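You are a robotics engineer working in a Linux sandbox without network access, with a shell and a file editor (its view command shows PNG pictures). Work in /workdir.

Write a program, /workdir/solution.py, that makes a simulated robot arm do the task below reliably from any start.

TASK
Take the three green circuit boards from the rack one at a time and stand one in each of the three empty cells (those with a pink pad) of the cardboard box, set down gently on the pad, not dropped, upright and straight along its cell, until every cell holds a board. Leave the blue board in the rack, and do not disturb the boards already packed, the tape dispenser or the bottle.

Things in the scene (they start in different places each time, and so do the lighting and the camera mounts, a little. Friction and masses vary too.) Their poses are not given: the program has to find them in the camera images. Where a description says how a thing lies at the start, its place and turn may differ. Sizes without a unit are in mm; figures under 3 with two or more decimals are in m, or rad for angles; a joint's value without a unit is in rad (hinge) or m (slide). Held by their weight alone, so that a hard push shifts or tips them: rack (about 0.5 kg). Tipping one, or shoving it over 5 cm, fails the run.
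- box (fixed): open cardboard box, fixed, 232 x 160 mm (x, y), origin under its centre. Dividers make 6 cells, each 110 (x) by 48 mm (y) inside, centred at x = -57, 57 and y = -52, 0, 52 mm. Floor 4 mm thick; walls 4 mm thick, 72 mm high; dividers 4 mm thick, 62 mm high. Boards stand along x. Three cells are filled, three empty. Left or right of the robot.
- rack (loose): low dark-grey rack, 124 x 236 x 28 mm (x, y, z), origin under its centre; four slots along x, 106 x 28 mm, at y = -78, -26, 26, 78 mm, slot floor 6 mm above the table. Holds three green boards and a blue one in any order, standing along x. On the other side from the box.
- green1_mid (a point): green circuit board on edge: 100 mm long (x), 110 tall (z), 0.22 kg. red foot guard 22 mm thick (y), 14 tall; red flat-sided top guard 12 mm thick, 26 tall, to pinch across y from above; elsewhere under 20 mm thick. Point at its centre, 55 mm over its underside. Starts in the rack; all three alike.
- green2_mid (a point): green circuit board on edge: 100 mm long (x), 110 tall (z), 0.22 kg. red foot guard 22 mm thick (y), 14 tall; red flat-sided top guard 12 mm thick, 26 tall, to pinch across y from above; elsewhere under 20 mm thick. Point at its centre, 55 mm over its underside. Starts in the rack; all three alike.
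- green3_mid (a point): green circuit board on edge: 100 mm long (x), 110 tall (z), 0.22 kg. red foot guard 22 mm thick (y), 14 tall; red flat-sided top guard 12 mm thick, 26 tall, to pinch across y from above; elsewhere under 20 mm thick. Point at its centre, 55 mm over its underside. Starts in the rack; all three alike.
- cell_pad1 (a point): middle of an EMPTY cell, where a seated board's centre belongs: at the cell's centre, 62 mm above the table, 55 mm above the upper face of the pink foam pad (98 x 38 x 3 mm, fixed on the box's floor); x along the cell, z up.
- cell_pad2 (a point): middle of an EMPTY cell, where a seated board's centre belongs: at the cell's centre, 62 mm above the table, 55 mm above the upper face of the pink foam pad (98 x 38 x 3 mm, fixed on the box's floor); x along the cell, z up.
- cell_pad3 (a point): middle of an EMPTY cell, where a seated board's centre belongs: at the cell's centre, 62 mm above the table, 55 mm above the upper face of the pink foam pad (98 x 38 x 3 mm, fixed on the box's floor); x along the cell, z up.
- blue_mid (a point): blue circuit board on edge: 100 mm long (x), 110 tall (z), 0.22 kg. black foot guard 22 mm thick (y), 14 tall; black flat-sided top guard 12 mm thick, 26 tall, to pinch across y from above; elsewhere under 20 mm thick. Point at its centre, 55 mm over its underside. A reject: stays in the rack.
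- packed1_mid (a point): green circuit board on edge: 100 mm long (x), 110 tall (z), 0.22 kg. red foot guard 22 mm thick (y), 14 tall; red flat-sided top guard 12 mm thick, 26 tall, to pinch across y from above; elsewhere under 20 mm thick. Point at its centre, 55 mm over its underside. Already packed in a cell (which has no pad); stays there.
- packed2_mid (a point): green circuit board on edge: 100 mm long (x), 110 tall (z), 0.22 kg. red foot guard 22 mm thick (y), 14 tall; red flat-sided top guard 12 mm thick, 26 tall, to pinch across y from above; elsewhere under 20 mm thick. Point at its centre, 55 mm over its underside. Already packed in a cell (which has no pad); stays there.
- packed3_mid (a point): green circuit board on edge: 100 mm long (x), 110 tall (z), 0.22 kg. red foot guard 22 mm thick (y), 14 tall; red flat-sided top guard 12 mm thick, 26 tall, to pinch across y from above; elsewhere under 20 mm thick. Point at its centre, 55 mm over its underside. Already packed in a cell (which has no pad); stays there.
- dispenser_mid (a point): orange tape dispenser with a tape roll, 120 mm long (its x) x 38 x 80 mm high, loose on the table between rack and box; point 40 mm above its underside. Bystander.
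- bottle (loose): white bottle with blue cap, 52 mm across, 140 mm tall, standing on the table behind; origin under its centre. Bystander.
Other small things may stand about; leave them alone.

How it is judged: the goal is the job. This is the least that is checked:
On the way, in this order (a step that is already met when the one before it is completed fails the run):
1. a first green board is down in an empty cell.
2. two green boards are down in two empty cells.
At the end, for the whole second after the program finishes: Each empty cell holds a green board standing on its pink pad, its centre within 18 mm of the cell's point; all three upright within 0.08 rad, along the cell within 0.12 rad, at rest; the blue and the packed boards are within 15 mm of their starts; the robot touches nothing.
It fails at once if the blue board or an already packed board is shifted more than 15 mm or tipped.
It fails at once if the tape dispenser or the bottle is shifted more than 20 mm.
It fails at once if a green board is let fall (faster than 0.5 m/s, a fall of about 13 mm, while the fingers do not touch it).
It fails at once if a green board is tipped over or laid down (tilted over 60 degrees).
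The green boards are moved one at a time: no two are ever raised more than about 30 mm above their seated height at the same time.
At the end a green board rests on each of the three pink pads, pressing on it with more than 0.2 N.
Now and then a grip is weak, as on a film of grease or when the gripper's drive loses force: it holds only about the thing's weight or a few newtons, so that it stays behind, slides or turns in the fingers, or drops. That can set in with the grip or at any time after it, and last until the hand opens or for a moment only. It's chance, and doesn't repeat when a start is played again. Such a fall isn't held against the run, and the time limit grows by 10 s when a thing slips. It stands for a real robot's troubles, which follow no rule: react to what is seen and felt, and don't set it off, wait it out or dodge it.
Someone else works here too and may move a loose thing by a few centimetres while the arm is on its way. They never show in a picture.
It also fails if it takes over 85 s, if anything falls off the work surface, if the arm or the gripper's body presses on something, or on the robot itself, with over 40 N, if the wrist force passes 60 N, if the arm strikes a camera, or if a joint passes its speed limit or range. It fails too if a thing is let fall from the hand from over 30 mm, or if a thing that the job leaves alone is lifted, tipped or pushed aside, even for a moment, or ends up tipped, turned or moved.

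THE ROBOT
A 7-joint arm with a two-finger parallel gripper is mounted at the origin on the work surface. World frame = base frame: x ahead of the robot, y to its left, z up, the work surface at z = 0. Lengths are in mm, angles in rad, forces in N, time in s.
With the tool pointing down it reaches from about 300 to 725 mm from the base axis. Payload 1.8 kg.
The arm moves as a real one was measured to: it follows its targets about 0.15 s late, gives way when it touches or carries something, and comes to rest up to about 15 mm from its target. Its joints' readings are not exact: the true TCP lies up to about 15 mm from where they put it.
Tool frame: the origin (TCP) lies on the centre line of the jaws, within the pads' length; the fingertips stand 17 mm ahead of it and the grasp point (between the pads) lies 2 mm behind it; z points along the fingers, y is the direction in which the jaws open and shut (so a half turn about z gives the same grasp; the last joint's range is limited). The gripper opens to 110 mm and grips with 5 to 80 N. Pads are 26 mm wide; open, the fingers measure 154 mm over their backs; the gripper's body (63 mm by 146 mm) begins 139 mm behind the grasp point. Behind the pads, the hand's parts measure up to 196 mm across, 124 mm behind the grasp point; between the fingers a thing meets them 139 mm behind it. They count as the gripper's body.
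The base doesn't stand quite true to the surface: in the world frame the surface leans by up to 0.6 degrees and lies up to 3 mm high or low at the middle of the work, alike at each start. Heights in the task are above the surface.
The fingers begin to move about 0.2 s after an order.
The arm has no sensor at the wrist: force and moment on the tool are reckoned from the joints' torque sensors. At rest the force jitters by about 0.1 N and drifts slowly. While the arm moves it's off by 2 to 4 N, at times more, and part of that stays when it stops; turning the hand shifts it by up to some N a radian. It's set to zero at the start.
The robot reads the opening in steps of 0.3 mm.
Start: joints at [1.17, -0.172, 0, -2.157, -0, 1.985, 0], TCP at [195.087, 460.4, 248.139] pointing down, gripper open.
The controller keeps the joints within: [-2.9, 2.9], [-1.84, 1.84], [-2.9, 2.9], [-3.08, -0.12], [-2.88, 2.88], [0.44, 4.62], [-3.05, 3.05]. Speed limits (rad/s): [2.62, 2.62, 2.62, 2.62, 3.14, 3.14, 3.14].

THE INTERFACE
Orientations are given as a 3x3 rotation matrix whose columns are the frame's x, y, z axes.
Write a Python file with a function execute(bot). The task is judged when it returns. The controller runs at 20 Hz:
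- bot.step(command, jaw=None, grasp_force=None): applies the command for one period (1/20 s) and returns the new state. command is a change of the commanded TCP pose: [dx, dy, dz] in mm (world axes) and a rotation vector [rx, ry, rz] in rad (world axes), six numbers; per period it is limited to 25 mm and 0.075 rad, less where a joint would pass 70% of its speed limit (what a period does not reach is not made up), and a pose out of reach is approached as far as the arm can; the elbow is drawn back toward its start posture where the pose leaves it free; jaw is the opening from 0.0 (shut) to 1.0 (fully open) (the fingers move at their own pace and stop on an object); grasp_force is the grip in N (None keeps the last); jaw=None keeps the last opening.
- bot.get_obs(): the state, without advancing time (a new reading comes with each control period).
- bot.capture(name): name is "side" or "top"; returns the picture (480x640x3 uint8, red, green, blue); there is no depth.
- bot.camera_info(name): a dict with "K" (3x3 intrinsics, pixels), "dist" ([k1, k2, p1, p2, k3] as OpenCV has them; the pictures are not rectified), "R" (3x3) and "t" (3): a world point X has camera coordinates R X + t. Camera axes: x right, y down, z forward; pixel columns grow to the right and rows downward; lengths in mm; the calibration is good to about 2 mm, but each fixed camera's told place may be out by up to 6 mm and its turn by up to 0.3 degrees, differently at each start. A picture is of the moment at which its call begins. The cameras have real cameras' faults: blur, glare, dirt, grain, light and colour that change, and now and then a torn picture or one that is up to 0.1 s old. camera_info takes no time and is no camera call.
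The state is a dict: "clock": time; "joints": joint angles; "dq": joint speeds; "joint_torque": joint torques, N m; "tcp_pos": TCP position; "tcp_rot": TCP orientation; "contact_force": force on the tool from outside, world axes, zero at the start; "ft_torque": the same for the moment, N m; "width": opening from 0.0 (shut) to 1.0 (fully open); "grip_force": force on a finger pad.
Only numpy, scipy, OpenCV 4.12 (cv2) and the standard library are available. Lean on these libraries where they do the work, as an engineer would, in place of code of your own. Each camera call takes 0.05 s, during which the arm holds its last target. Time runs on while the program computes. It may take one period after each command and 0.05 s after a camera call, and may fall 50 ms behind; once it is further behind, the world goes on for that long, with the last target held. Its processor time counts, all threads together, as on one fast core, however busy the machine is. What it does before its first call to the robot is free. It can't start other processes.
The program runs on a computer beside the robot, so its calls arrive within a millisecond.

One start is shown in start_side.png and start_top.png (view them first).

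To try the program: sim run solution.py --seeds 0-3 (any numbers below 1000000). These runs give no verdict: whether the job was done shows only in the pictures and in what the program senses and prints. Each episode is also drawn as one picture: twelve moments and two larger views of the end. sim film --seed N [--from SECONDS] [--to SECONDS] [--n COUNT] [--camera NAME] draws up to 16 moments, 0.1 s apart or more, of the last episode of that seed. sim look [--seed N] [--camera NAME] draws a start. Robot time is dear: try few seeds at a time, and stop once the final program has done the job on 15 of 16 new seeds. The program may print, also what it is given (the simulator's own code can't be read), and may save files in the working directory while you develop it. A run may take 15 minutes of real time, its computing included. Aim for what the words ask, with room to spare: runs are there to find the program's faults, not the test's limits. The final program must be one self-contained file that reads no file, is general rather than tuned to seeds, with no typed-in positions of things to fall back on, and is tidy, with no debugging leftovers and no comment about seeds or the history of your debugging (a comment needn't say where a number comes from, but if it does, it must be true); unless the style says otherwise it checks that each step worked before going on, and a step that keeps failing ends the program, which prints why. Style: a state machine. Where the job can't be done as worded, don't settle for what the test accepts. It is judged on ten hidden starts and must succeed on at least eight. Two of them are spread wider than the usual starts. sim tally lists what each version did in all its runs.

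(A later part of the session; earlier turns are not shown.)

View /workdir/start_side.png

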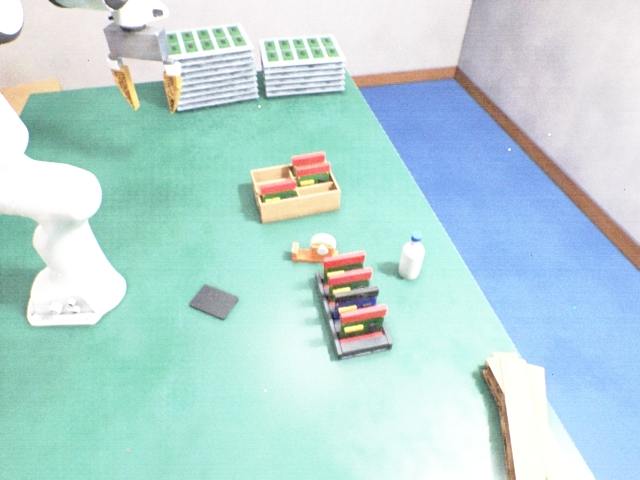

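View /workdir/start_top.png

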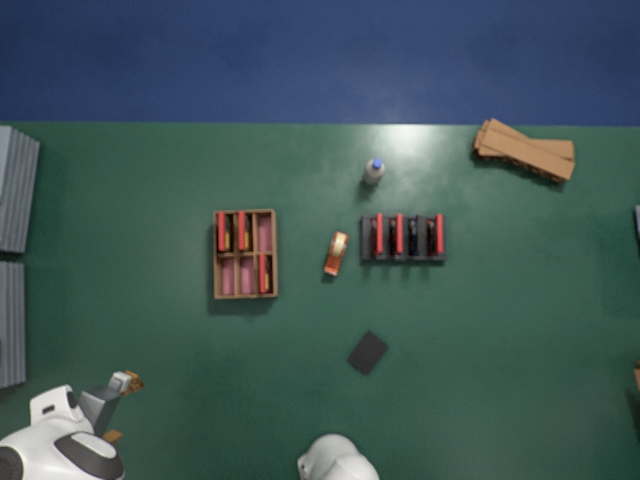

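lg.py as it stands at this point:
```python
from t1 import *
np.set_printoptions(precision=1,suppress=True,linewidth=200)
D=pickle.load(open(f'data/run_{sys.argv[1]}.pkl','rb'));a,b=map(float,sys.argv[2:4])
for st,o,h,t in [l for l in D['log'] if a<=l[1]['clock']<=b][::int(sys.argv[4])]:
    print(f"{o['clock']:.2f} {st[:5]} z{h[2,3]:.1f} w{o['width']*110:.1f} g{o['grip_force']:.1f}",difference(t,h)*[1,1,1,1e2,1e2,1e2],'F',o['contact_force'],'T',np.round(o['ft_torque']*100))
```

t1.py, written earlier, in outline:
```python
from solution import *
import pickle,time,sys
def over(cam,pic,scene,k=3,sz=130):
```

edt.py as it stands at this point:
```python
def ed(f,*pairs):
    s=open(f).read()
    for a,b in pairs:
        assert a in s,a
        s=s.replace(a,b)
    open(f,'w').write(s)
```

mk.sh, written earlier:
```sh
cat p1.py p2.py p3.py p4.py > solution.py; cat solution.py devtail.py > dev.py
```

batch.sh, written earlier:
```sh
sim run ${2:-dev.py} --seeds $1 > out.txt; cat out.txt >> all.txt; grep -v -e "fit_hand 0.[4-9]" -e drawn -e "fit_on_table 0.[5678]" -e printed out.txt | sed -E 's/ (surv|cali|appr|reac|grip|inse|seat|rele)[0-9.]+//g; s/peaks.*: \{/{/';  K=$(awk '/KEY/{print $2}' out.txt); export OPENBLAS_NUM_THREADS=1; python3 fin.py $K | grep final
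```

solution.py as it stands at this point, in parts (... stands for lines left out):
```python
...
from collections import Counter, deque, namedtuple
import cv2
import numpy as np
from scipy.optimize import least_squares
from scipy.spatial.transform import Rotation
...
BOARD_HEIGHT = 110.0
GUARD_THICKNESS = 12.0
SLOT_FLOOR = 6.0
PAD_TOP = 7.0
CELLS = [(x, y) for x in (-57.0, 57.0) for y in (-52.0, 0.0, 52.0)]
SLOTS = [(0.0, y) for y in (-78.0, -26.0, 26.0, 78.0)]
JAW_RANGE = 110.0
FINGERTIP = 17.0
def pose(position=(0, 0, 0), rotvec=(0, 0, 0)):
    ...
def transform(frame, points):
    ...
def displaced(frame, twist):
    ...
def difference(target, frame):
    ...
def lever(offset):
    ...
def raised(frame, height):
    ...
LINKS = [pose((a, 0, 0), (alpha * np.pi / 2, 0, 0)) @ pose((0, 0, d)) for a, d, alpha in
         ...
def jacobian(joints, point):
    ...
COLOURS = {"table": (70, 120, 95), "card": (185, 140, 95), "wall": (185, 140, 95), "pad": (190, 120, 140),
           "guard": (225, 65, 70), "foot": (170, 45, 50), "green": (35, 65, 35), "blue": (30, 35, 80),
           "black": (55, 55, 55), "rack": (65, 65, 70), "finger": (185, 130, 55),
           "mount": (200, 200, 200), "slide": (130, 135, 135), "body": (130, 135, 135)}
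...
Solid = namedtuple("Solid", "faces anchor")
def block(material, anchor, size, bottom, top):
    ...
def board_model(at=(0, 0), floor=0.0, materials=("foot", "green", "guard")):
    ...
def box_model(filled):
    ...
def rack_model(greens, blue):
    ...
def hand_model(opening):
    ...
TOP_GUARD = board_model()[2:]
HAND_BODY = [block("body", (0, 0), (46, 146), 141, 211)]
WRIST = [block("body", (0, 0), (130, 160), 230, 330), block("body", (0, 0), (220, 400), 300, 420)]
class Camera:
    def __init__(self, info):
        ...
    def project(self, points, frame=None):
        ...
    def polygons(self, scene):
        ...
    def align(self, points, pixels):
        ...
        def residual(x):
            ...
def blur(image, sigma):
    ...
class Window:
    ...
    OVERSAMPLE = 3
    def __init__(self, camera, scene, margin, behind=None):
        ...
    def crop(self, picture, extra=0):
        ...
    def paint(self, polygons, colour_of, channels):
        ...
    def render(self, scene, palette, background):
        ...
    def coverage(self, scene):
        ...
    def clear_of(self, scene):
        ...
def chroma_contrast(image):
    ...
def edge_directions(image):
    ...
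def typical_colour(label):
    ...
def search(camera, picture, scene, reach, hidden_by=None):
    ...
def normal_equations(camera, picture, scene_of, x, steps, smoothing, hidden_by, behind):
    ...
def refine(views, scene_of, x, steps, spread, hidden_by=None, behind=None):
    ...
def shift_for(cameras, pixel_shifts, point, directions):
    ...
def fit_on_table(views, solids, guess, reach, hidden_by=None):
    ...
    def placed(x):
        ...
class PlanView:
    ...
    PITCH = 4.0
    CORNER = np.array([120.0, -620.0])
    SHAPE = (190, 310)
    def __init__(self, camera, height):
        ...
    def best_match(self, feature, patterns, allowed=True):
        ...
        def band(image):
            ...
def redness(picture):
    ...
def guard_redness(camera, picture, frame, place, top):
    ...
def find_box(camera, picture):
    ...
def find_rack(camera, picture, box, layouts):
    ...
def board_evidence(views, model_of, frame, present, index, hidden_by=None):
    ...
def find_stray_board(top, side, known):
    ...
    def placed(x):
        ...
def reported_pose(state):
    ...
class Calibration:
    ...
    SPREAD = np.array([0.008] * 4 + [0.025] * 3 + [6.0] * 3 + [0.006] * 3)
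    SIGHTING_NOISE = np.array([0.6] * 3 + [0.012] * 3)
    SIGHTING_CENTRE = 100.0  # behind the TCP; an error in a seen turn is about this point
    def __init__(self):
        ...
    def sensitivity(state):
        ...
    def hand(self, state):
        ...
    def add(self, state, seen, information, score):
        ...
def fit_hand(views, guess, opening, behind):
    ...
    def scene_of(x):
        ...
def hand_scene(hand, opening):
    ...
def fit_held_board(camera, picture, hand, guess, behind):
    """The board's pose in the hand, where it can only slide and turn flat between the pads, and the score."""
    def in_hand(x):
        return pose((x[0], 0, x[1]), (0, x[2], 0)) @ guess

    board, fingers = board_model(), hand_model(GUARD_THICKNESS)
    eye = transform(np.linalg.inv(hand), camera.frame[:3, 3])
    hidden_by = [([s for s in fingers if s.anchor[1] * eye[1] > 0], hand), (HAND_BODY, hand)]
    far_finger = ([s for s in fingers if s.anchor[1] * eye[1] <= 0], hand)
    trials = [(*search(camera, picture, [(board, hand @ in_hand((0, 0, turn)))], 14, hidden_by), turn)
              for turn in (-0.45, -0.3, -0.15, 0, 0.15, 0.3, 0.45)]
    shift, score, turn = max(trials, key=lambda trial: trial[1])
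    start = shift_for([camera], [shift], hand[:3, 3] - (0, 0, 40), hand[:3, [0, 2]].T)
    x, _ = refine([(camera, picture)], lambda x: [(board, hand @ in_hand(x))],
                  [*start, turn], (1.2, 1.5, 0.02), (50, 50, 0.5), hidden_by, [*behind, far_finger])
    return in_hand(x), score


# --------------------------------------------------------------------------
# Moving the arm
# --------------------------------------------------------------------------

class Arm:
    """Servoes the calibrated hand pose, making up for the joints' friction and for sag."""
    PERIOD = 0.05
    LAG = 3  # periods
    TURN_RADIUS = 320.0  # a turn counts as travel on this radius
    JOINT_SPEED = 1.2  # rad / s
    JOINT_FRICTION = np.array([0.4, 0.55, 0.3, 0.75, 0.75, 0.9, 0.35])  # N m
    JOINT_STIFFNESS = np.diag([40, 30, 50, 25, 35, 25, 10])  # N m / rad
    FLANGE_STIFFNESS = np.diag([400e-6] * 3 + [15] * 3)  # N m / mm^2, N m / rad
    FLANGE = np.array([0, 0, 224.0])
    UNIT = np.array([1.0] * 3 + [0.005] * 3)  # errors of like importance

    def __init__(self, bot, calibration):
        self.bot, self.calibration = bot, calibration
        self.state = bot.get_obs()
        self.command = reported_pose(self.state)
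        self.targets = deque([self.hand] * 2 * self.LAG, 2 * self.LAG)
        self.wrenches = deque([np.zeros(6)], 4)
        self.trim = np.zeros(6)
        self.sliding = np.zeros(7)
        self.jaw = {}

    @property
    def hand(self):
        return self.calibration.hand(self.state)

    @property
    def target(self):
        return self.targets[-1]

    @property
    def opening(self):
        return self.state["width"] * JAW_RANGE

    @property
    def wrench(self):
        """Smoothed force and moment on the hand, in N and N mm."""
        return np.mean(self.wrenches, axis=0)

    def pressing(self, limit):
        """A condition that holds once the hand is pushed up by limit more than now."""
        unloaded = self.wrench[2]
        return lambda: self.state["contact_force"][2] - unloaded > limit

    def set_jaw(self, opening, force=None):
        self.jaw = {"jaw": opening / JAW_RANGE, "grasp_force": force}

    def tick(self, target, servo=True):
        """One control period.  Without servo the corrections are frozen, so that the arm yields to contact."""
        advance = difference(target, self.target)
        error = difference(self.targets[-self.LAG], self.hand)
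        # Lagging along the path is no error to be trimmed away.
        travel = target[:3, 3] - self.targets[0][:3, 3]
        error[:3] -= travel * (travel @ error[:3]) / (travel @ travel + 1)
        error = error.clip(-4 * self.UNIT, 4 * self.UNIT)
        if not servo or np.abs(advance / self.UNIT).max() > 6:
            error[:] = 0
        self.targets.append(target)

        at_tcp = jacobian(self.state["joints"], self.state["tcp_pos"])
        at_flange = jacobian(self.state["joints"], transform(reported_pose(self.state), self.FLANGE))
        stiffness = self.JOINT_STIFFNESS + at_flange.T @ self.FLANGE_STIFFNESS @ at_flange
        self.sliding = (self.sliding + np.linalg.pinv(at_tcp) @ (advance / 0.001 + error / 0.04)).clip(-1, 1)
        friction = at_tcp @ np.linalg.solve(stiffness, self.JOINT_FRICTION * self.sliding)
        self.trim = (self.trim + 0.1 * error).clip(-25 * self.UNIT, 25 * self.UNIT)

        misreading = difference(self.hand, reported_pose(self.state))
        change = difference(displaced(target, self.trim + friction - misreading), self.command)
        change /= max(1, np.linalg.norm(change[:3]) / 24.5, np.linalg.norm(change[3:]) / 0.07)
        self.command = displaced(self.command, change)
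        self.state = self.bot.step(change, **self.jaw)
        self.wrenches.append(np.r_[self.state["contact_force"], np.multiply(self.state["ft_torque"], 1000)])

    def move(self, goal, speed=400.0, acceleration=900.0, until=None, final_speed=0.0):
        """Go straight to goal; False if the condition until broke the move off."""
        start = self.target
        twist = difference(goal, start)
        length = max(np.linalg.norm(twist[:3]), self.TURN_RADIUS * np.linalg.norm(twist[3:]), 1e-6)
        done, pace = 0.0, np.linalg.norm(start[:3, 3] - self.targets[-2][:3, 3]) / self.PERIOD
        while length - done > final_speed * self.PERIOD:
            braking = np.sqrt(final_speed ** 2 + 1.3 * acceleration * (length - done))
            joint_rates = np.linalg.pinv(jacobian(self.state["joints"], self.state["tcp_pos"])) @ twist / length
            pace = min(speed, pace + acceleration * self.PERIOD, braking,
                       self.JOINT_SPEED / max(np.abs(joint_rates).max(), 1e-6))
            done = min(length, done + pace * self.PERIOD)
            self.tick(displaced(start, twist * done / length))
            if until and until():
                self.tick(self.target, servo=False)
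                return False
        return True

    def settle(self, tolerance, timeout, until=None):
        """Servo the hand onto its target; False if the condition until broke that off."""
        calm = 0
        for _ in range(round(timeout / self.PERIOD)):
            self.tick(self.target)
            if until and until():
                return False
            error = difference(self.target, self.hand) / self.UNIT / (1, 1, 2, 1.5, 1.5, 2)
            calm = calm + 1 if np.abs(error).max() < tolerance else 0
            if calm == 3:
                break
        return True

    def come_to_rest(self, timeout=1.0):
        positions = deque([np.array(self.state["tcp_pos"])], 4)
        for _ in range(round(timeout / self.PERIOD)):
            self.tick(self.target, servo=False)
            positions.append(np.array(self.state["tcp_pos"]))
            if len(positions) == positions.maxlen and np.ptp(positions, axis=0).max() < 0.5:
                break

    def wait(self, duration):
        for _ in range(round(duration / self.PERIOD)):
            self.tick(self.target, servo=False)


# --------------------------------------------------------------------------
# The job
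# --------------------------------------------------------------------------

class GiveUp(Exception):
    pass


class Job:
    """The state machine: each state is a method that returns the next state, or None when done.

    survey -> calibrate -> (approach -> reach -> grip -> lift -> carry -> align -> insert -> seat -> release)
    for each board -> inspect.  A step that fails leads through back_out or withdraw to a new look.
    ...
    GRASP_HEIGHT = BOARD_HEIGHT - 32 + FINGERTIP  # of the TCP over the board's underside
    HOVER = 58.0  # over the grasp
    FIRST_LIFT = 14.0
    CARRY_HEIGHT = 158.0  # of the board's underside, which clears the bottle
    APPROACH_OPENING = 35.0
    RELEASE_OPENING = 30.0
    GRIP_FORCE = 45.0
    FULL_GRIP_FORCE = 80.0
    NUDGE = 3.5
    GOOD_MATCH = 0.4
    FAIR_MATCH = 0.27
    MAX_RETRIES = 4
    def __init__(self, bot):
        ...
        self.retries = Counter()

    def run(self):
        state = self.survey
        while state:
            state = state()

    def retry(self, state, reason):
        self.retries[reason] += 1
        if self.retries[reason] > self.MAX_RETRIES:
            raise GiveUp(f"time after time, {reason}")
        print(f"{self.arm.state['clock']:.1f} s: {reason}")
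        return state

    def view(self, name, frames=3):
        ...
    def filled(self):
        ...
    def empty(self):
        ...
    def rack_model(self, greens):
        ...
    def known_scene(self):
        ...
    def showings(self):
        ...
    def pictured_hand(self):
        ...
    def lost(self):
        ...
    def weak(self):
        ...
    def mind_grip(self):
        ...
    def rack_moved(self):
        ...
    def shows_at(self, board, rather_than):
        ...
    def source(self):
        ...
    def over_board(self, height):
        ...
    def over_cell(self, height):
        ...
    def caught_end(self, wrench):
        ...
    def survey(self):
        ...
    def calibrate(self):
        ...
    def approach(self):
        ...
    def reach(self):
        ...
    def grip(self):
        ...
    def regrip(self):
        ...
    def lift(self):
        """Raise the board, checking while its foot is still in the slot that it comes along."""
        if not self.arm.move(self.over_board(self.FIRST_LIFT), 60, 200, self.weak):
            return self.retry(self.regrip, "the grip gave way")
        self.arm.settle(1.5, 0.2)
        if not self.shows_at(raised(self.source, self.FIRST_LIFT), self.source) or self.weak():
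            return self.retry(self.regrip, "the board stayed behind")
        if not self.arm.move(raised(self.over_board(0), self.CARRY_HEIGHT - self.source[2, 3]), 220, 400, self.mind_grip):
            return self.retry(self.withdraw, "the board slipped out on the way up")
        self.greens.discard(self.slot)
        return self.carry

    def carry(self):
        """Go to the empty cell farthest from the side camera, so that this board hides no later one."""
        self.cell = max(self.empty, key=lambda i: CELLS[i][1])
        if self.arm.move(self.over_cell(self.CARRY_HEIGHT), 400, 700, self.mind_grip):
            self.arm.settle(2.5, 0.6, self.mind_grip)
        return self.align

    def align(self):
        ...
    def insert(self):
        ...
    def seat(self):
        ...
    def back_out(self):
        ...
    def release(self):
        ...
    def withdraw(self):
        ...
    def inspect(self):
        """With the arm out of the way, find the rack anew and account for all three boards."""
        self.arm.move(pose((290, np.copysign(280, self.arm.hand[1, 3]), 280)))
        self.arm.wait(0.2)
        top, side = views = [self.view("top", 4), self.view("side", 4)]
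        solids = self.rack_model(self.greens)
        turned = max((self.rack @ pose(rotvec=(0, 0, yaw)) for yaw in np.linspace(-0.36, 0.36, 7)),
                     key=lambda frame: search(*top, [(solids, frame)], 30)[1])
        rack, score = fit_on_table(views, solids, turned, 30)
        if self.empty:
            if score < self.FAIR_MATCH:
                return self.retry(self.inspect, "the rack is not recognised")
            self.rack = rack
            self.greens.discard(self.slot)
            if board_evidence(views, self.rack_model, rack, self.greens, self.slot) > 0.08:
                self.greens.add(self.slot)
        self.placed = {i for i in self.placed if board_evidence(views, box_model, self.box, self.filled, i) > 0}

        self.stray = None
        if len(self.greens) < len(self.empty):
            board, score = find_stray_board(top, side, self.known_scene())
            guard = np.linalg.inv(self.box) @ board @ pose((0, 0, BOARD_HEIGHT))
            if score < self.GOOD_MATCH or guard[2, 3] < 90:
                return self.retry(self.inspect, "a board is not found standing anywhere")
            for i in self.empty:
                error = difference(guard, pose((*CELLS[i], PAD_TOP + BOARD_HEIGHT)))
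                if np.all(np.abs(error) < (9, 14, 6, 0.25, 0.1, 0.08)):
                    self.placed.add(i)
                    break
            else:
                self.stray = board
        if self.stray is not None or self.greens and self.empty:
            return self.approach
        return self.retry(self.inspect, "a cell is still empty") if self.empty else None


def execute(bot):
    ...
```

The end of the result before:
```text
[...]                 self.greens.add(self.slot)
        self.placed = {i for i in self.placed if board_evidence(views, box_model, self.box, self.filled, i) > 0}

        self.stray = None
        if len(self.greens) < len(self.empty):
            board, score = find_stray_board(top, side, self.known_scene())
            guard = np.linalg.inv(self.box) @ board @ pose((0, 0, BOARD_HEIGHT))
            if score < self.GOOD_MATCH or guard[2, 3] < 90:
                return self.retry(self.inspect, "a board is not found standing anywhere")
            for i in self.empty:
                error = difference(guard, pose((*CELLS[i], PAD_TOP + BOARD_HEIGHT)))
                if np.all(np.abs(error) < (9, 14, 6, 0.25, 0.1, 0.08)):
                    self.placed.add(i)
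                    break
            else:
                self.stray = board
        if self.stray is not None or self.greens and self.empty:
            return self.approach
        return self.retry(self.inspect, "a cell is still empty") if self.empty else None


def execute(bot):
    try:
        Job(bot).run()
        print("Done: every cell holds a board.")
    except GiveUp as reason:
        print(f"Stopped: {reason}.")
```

```bash
cd /workdir; export OPENBLAS_NUM_THREADS=1; python3 lg.py 1769 16.4 18.6 2; cat > sa.py <<'E'
from t1 import *
for k in sys.argv[1:]:
    D=pickle.load(open(f'data/run_{k}.pkl','rb'));c=Camera(D['cam']['side']);c.frame=D['side'];r=[]
    for n,st,o,h,im in D['views']:
        if st=='lift':
            p=(np.linalg.inv(D['rack'])@h)[:3,3];s=SLOTS[np.argmin(np.linalg.norm(p[:2]-SLOTS,axis=1))];src=D['rack']@pose((*s,6))
            r.append((round(h[1,3]),*[round(search(c,im.astype(np.float32),[(TOP_GUARD,f)],1,hand_scene(h,10))[1],2) for f in(raised(src,14),src)]))
    print(k,r)
E
python3 sa.py 1769 5992 28449 34973 34355 18836 25143 3401 40152 2023 37245
```

```text
16.43 grip z100.4 w35.0 g0.0 [-0.8 -0.5  0.6 -0.1  0.1 -0.1] F [-1.8  0.   1.6] T [ -2.  -4. -13.]
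16.52 grip z100.4 w35.0 g0.0 [-0.8 -0.5  0.6 -0.1  0.1 -0.1] F [-1.8 -0.   1.6] T [ -4.  -4. -13.]
16.62 grip z100.4 w10.9 g18.0 [-0.8 -0.4  0.6 -0.1  0.1 -0.1] F [-2.1 -0.7  0.4] T [-35.   1. -20.]
16.73 grip z100.3 w9.7 g45.0 [-0.8 -0.4  0.7 -0.1  0.1 -0.2] F [-1.6 -0.4  1.9] T [-10.  -2. -14.]
16.82 grip z100.3 w9.7 g45.0 [-0.8 -0.4  0.7 -0.1  0.1 -0.2] F [-1.8 -0.3  1.5] T [ -3.   0. -10.]
16.93 lift z100.3 w9.7 g45.0 [-0.8 -0.4  0.7 -0.1  0.1 -0.2] F [-1.9 -0.3  1.3] T [ -4.  -1. -11.]
17.02 lift z100.3 w9.7 g45.0 [-0.8 -0.4  1.2 -0.1  0.1 -0.2] F [-1.5 -0.5  0.5] T [ -9.  -7. -12.]
17.12 lift z100.8 w9.7 g45.0 [-0.8 -0.7  3.2 -0.1  0.1 -0.2] F [-2.  -0.4 -1.9] T [ -3.  -1. -12.]
17.23 lift z103.4 w10.0 g28.0 [-1.6 -1.2  5.  -0.1  0.  -0.3] F [-2.  -0.2 -2.4] T [  7.  -6. -13.]
17.32 lift z108.1 w10.3 g25.5 [-2.3 -1.3  4.1 -0.1 -0.  -0.2] F [-1.9 -0.3 -2. ] T [  3.  -7. -13.]
17.43 lift z112.7 w10.0 g25.4 [-2.5 -1.   1.9 -0.1  0.1 -0.2] F [-1.4 -0.4 -2.3] T [ 14. -15.  -9.]
17.52 lift z115.4 w9.7 g25.4 [-1.9 -0.8 -0.4 -0.1  0.1 -0.1] F [-1.3 -0.6 -2.7] T [ 18. -12.  -8.]
17.77 regri z116.0 w9.7 g25.4 [-1.  -0.6 -1.  -0.1 -0.1 -0.2] F [-1.  -0.8 -1.9] T [ 16. -14.  -7.]
17.88 regri z115.9 w9.7 g25.4 [-0.8 -0.5 -1.4 -0.1 -0.1 -0.2] F [-0.4 -1.   0.3] T [  8. -35.  -9.]
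17.98 regri z115.0 w9.7 g25.4 [-0.8 -0.3 -3.  -0.1  0.  -0.1] F [-0.8 -0.6  1.9] T [ 19. -18.  -8.]
18.07 regri z113.0 w10.0 g25.4 [-0.3 -0.3 -4.  -0.2  0.3 -0.2] F [-0.5 -0.4  2.3] T [ 27. -21.  -6.]
18.18 regri z110.5 w10.0 g25.4 [ 0.2 -0.2 -4.5 -0.3  0.5 -0.2] F [-0.3 -0.   2.7] T [ 28. -16.  -5.]
18.27 regri z108.0 w10.3 g25.4 [ 0.6 -0.1 -3.5 -0.3  0.6 -0.2] F [-0.3  0.4  3. ] T [ 25. -11.  -3.]
18.38 regri z106.7 w10.3 g25.4 [ 0.7 -0.2 -2.2 -0.3  0.5 -0.2] F [-0.6  0.7  3.1] T [ 19.  -8. -10.]
18.48 regri z105.8 w29.5 g0.0 [ 1.4  0.  -1.3 -0.2  0.3 -0.2] F [-1.2 -0.   1. ] T [-1.  0. -9.]
18.57 regri z104.7 w34.4 g0.0 [ 2.2  0.4 -0.2 -0.2  0.1 -0.2] F [-1.1  0.2  0.6] T [-0. -1. -8.]
1769 [(148, 0.41, 0.71), (148, 0.65, 0.5), (197, 0.66, 0.44), (248, 0.73, 0.5)]
5992 [(-331, 0.78, 0.56), (-279, 0.75, 0.53), (-226, 0.68, 0.35)]
28449 [(-180, 0.74, 0.45), (-127, 0.78, 0.4), (-75, 0.8, 0.4)]
34973 [(85, 0.72, 0.38), (135, 0.6, 0.38), (184, 0.82, 0.44)]
34355 [(-321, 0.74, 0.46), (-218, 0.81, 0.47), (-168, 0.81, 0.59)]
18836 [(-319, 0.82, 0.62), (-269, 0.82, 0.63), (-168, 0.67, 0.47)]
25143 [(-355, 0.78, 0.66), (-302, 0.82, 0.45), (-249, 0.83, 0.37)]
3401 [(258, 0.6, 0.36), (306, 0.75, 0.35), (402, 0.86, 0.48)]
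40152 [(257, 0.57, 0.37), (309, 0.61, 0.34), (361, 0.86, 0.44)]
2023 [(105, 0.67, 0.38), (149, 0.72, 0.29), (236, 0.72, 0.39)]
37245 [(-200, 0.68, 0.21), (-149, 0.71, 0.26), (-98, 0.7, 0.28)]
```

```bash
cd /workdir; export OPENBLAS_NUM_THREADS=1; python3 - <<'E'
from edt import ed
ed('p4.py',("        if not self.arm.move(raised(self.over_board(0), self.CARRY_HEIGHT - self.source[2, 3]), 220, 400, self.mind_grip):",
"        clear = raised(self.over_board(0), self.CARRY_HEIGHT - self.source[2, 3])\n        if not self.arm.move(clear, 220, 400, self.mind_grip):"),
("leads through back_out or withdraw to a new look.","is tried again by way of regrip, back_out or withdraw."),
("    def retry(self, state, reason):\n",'    def retry(self, state, reason):\n        """Go on with state, unless the same thing has gone wrong too often."""\n'),
("if self.stray is not None or self.greens and self.empty:","if self.stray is not None or (self.greens and self.empty):"),
("""Go to the empty cell farthest from the side camera, so that this board hides no later one.""","Go to an empty cell in the row farthest from the side camera, so that this board hides no later one."))
E
sh mk.sh; awk 'length>120' solution.py; cat dev.py faults.py > devf.py; cat >> devf.py <<'E'
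PLANS={19084:{('approach',2):('rack',20,30,.1)}}
_be=board_evidence
def board_evidence(v,m,*a):return _be(v,m,*a) if m is box_model else -1
E
sh batch.sh 3-3 devf.py
```

```text
seed 3: ran (70.01 s, 3.21 s of it while the program computed)
  {'wrist_N': 4.88, 'joint_speed': 0.61}
        cal [  1.1   4.8  -0.2   1.8  26.2   2.8 -16.7  -0.9  -3.3   0.3  -5.1   3.9   2.2] box [482.6 231.9] rack [ 487.9 -295.7]
    17.2 s: the grip is weak
        fit_held_board 0.83 [-1.8  2.5  6.6]
    INJECT approach ('rack', 20, 30, 0.1)
    32.8 s: the rack is not where it was
        find_stray_board 0.84 [ 479.9 -320.9    6.1   -0.4   20.5 -308.4]
        fit_held_board 0.67 [  1.    1.3 -32.2]
    54.5 s: the grip is weak
        fit_held_board 0.57 [  1.3   1.1 -14.5]
    DONE 2.0
    KEY 19084 regr17.2 with33.0 insp33.8 regr54.5 insp66.5 [20, 13, -21, -11, -17, 21, 6, 11, 11, 13, 10, 15, 11]
1 run
      final [ 0.1 -0.2  4.9] {2: [0.4, 0.7], 3: [-0.3, -0.5], 4: [-1.1, -0.4]}
```

```bash
cd /workdir; sim run solution.py --seeds 200-207 | tee f1.txt | grep -v -e drawn -e printed | sed -E 's/peaks.*: \{/{/'; cat > mont.py <<'E'
import cv2,numpy as np,re,sys
F=re.findall(r'picture: (\S+)',open(sys.argv[1]).read());T=[]
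for f in F:
    a=cv2.imread(f);t=np.hstack([a[790:1030,120:470],a[770:1050,770:1070][20:260]]);t=cv2.resize(t,None,fx=1.5,fy=1.5,interpolation=cv2.INTER_CUBIC);cv2.putText(t,f[-7:-4],(5,20),0,.7,(0,255,255));T.append(t)
cv2.imwrite('a.png',np.vstack([np.hstack(T[i:i+2]) for i in range(0,len(T),2)]))
E
python3 mont.py f1.txt
```

View /workdir/a.png

```text
seed 200: ran (63.56 s, 2.66 s of it while the program computed)
  {'wrist_N': 4.28, 'joint_speed': 0.56}
    17.4 s: the grip is weak
    Done: every cell holds a board.
seed 201: ran (55.76 s, 2.41 s of it while the program computed)
  {'wrist_N': 3.37, 'joint_speed': 0.45}
    Done: every cell holds a board.
seed 202: ran (62.88 s, 2.98 s of it while the program computed)
  {'wrist_N': 3.93, 'joint_speed': 0.63}
    Done: every cell holds a board.
seed 203: ran (59.58 s, 2.58 s of it while the program computed)
  {'wrist_N': 3.54, 'joint_speed': 0.53}
    Done: every cell holds a board.
seed 204: ran (58.18 s, 2.53 s of it while the program computed)
  {'wrist_N': 4.21, 'joint_speed': 0.47}
    Done: every cell holds a board.
seed 205: ran (60.98 s, 2.27 s of it while the program computed)
  {'wrist_N': 6.45, 'joint_speed': 0.62}
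    45.3 s: the grip is weak
    Done: every cell holds a board.
seed 206: ran (59.93 s, 2.62 s of it while the program computed)
  {'wrist_N': 4.23, 'joint_speed': 0.57}
    Done: every cell holds a board.
seed 207: ran (59.47 s, 2.67 s of it while the program computed)
  {'wrist_N': 4.61, 'joint_speed': 0.62}
    Done: every cell holds a board.
8 run
```

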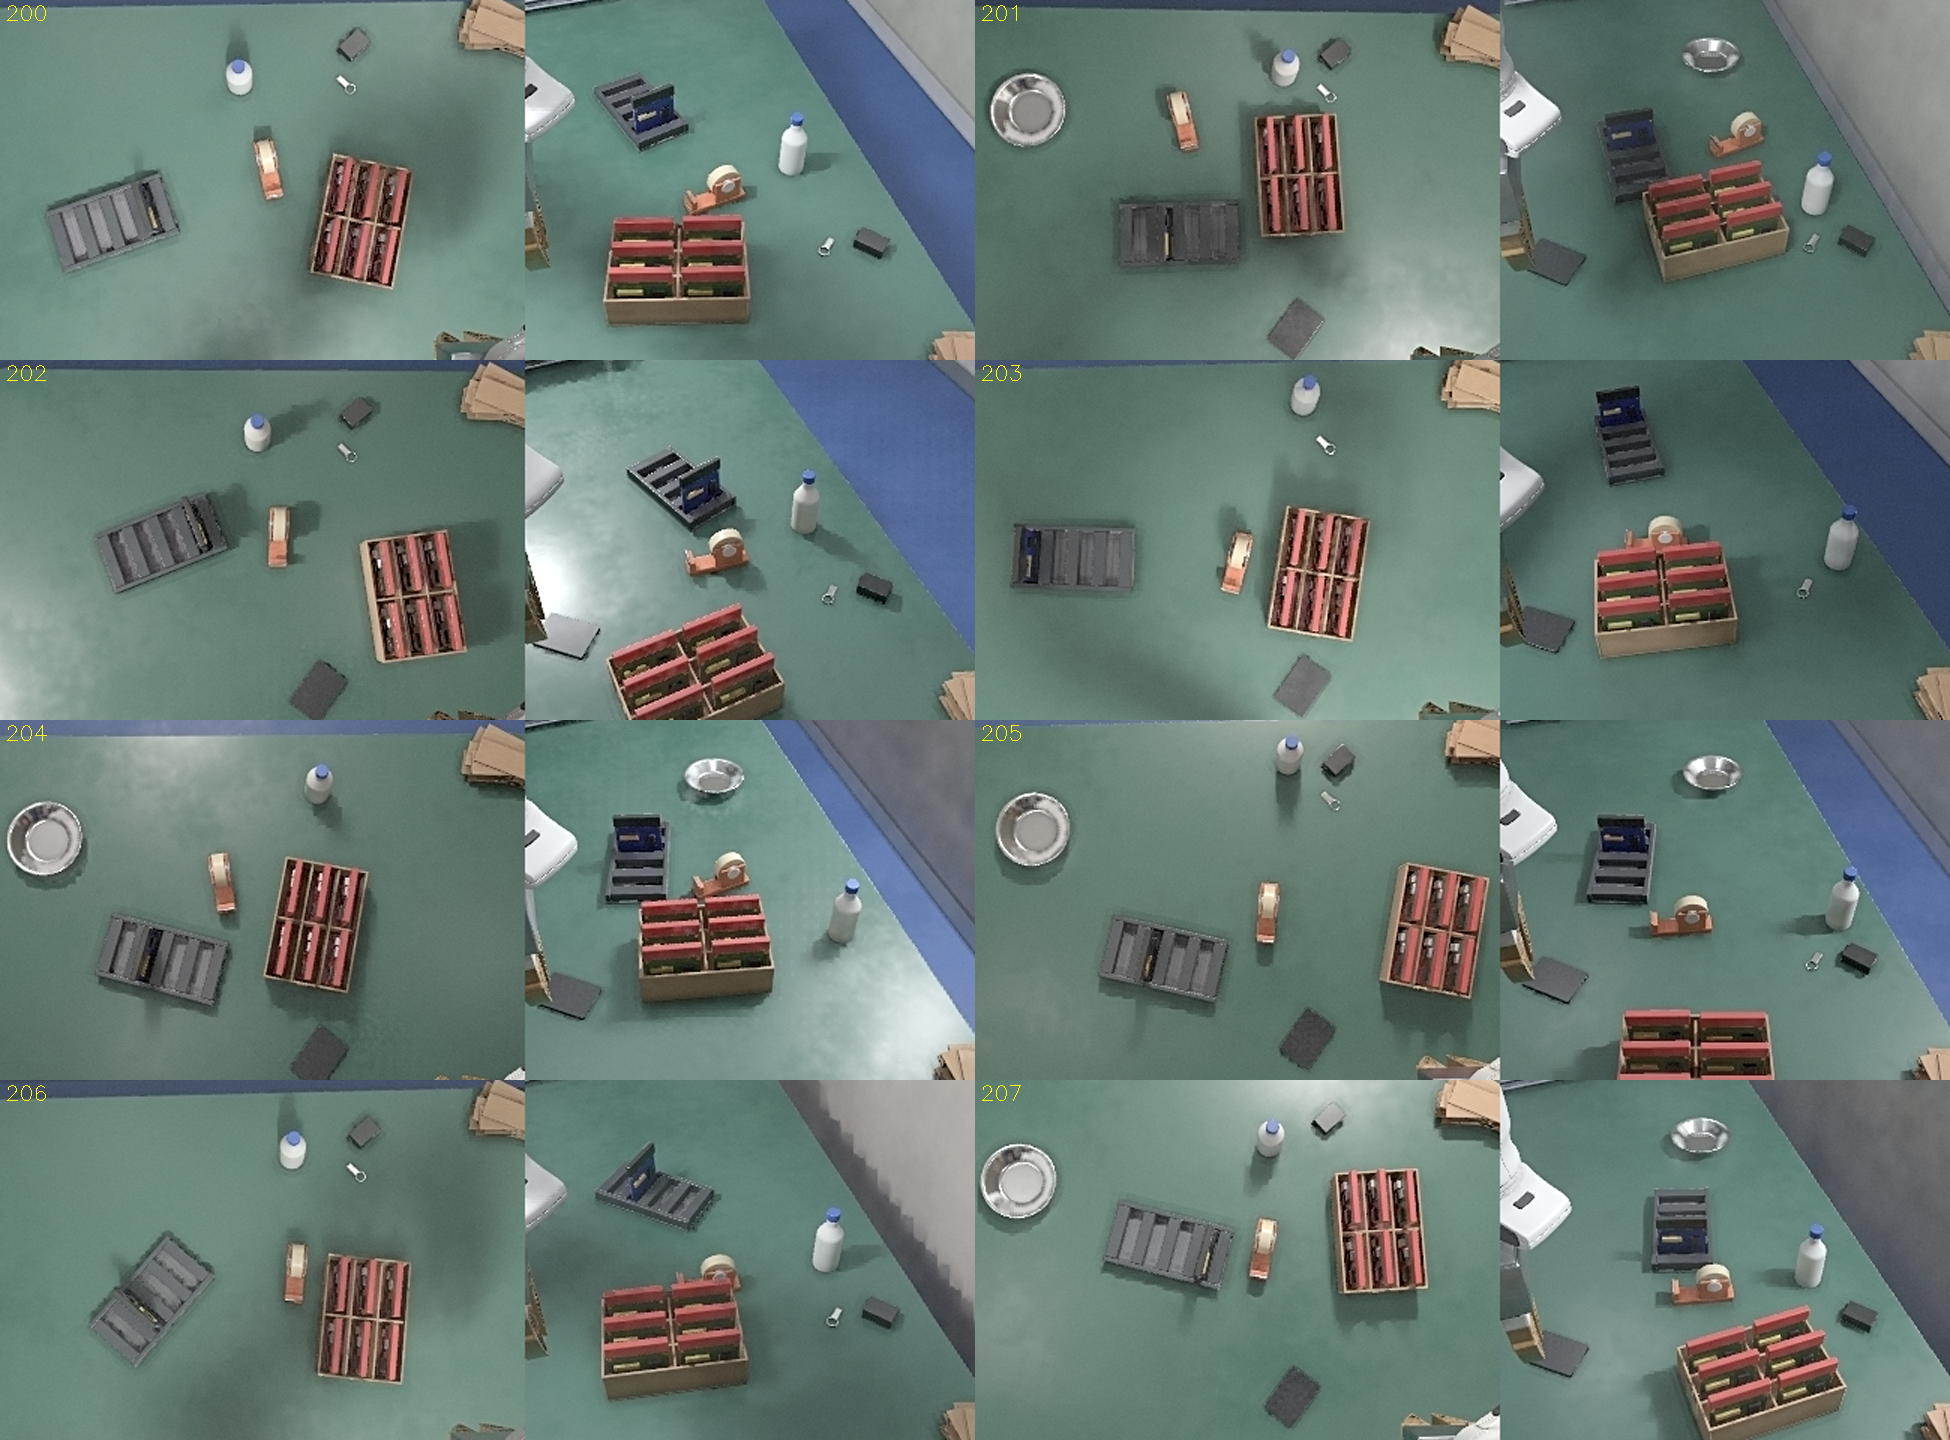

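```bash
cd /workdir; sim run solution.py --seeds 208-215 | tee f2.txt | grep -v -e drawn -e printed | sed -E 's/peaks.*: \{/{/'; python3 mont.py f2.txt; sim tally solution.py; sed -n 1,30p solution.py; grep -n -i -e seed -e pickle -e "open(" -e print solution.py
```

View /workdir/a.png

```text
seed 208: ran (63.22 s, 2.77 s of it while the program computed)
  {'wrist_N': 3.91, 'joint_speed': 0.61}
    Done: every cell holds a board.
seed 209: ran (60.43 s, 2.48 s of it while the program computed)
  {'wrist_N': 4.74, 'joint_speed': 0.59}
    Done: every cell holds a board.
seed 210: ran (57.04 s, 2.34 s of it while the program computed)
  {'wrist_N': 4.17, 'joint_speed': 0.51}
    Done: every cell holds a board.
seed 211: ran (63.0 s, 2.6 s of it while the program computed)
  {'wrist_N': 4.83, 'joint_speed': 0.63}
    Done: every cell holds a board.
seed 212: ran (57.15 s, 2.45 s of it while the program computed)
  {'wrist_N': 4.21, 'joint_speed': 0.63}
    Done: every cell holds a board.
seed 213: ran (58.45 s, 2.25 s of it while the program computed)
  {'wrist_N': 4.18, 'joint_speed': 0.61}
    Done: every cell holds a board.
seed 214: ran (61.55 s, 2.8 s of it while the program computed)
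  {'wrist_N': 4.09, 'joint_speed': 0.52}
    31.3 s: the board stayed behind
    Done: every cell holds a board.
seed 215: ran (60.48 s, 2.98 s of it while the program computed)
  {'wrist_N': 4.17, 'joint_speed': 0.63}
    Done: every cell holds a board.
8 run
versions 1-3: 5 runs
version 4, dev.py: 2 runs, on seeds 1-2; peak wrist force 6 N, highest fall 0 mm, largest shift of a thing to be left alone 0 mm
version 5, dev.py: 6 runs, on seeds 3-8; peak wrist force 7 N, highest fall 0 mm, largest shift of a thing to be left alone 1 mm
version 6, dev.py: 6 runs, on seeds 6-11; peak wrist force 5 N, highest fall 0 mm, largest shift of a thing to be left alone 1 mm
version 7, devf.py: 3 runs, on seeds 1-3; peak wrist force 2 N, highest fall 0 mm, largest shift of a thing to be left alone 0 mm
version 8, devf.py: 3 runs, on seeds 1-3; peak wrist force 13 N, highest fall 68 mm, largest shift of a thing to be left alone 112 mm
version 9, dev.py: 8 runs, on seeds 100-107; peak wrist force 8 N, highest fall 0 mm, largest shift of a thing to be left alone 2 mm
version 10, dev.py: 7 runs, on seeds 105,108-113; peak wrist force 5 N, highest fall 0 mm, largest shift of a thing to be left alone 3 mm
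version 11, dev.py: 2 runs, on seeds 109-110; peak wrist force 4 N, highest fall 0 mm, largest shift of a thing to be left alone 0 mm
version 12, devf.py: 2 runs, on seeds 1-2; peak wrist force 10 N, highest fall 0 mm, largest shift of a thing to be left alone 0 mm
version 13, dev.py: 4 runs, on seeds 2,114-116; peak wrist force 5 N, highest fall 0 mm, largest shift of a thing to be left alone 0 mm
version 14, devf.py: 1 runs, on seeds 3; peak wrist force 5 N, highest fall 0 mm, largest shift of a thing to be left alone 0 mm
version 15, solution.py as it stands: 16 runs, on seeds 200-215; peak wrist force 6 N, highest fall 0 mm, largest shift of a thing to be left alone 1 mm
"""Move three green circuit boards from the rack into the empty cells of the box.

Things are located by fitting rendered models of them to the camera pictures.
The hand is located in the same way, which calibrates the joint readings
against the cameras.  A state machine (class Job) picks and places the boards.
Units: mm, rad, N, s.
"""
from collections import Counter, deque, namedtuple

import cv2
import numpy as np
from scipy.optimize import least_squares
from scipy.spatial.transform import Rotation

cv2.setNumThreads(1)

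BOARD_HEIGHT = 110.0
GUARD_THICKNESS = 12.0
SLOT_FLOOR = 6.0
PAD_TOP = 7.0
CELLS = [(x, y) for x in (-57.0, 57.0) for y in (-52.0, 0.0, 52.0)]
SLOTS = [(0.0, y) for y in (-78.0, -26.0, 26.0, 78.0)]
JAW_RANGE = 110.0
FINGERTIP = 17.0


# --------------------------------------------------------------------------
# Poses (4x4 matrices) and kinematics
# --------------------------------------------------------------------------

714:        print(f"{self.arm.state['clock']:.1f} s: {reason}")
1009:        print("Done: every cell holds a board.")
1011:        print(f"Stopped: {reason}.")
```

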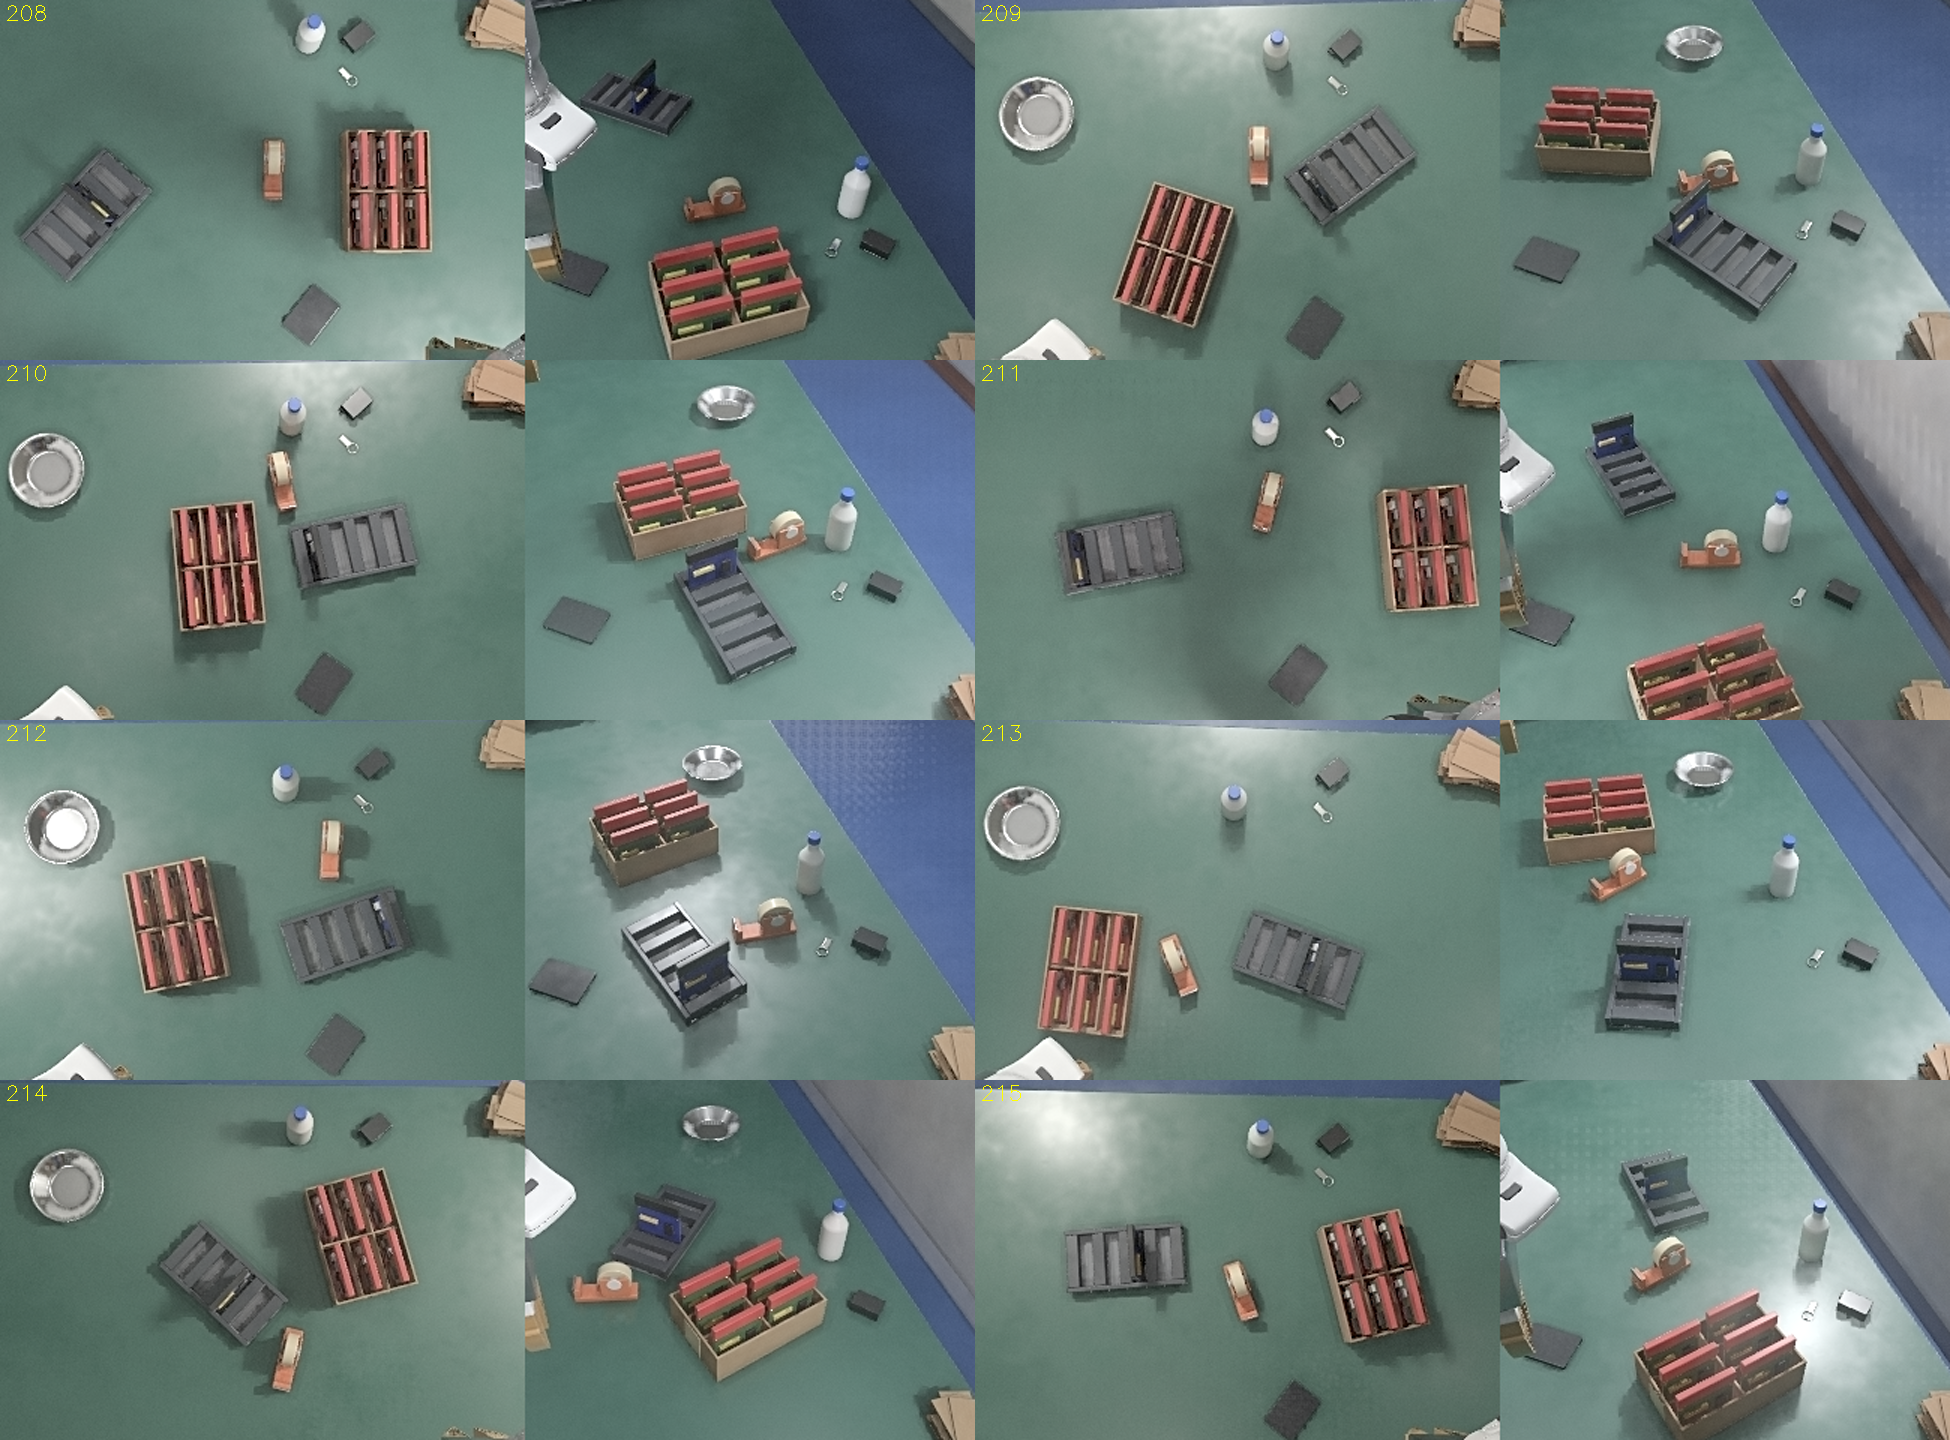

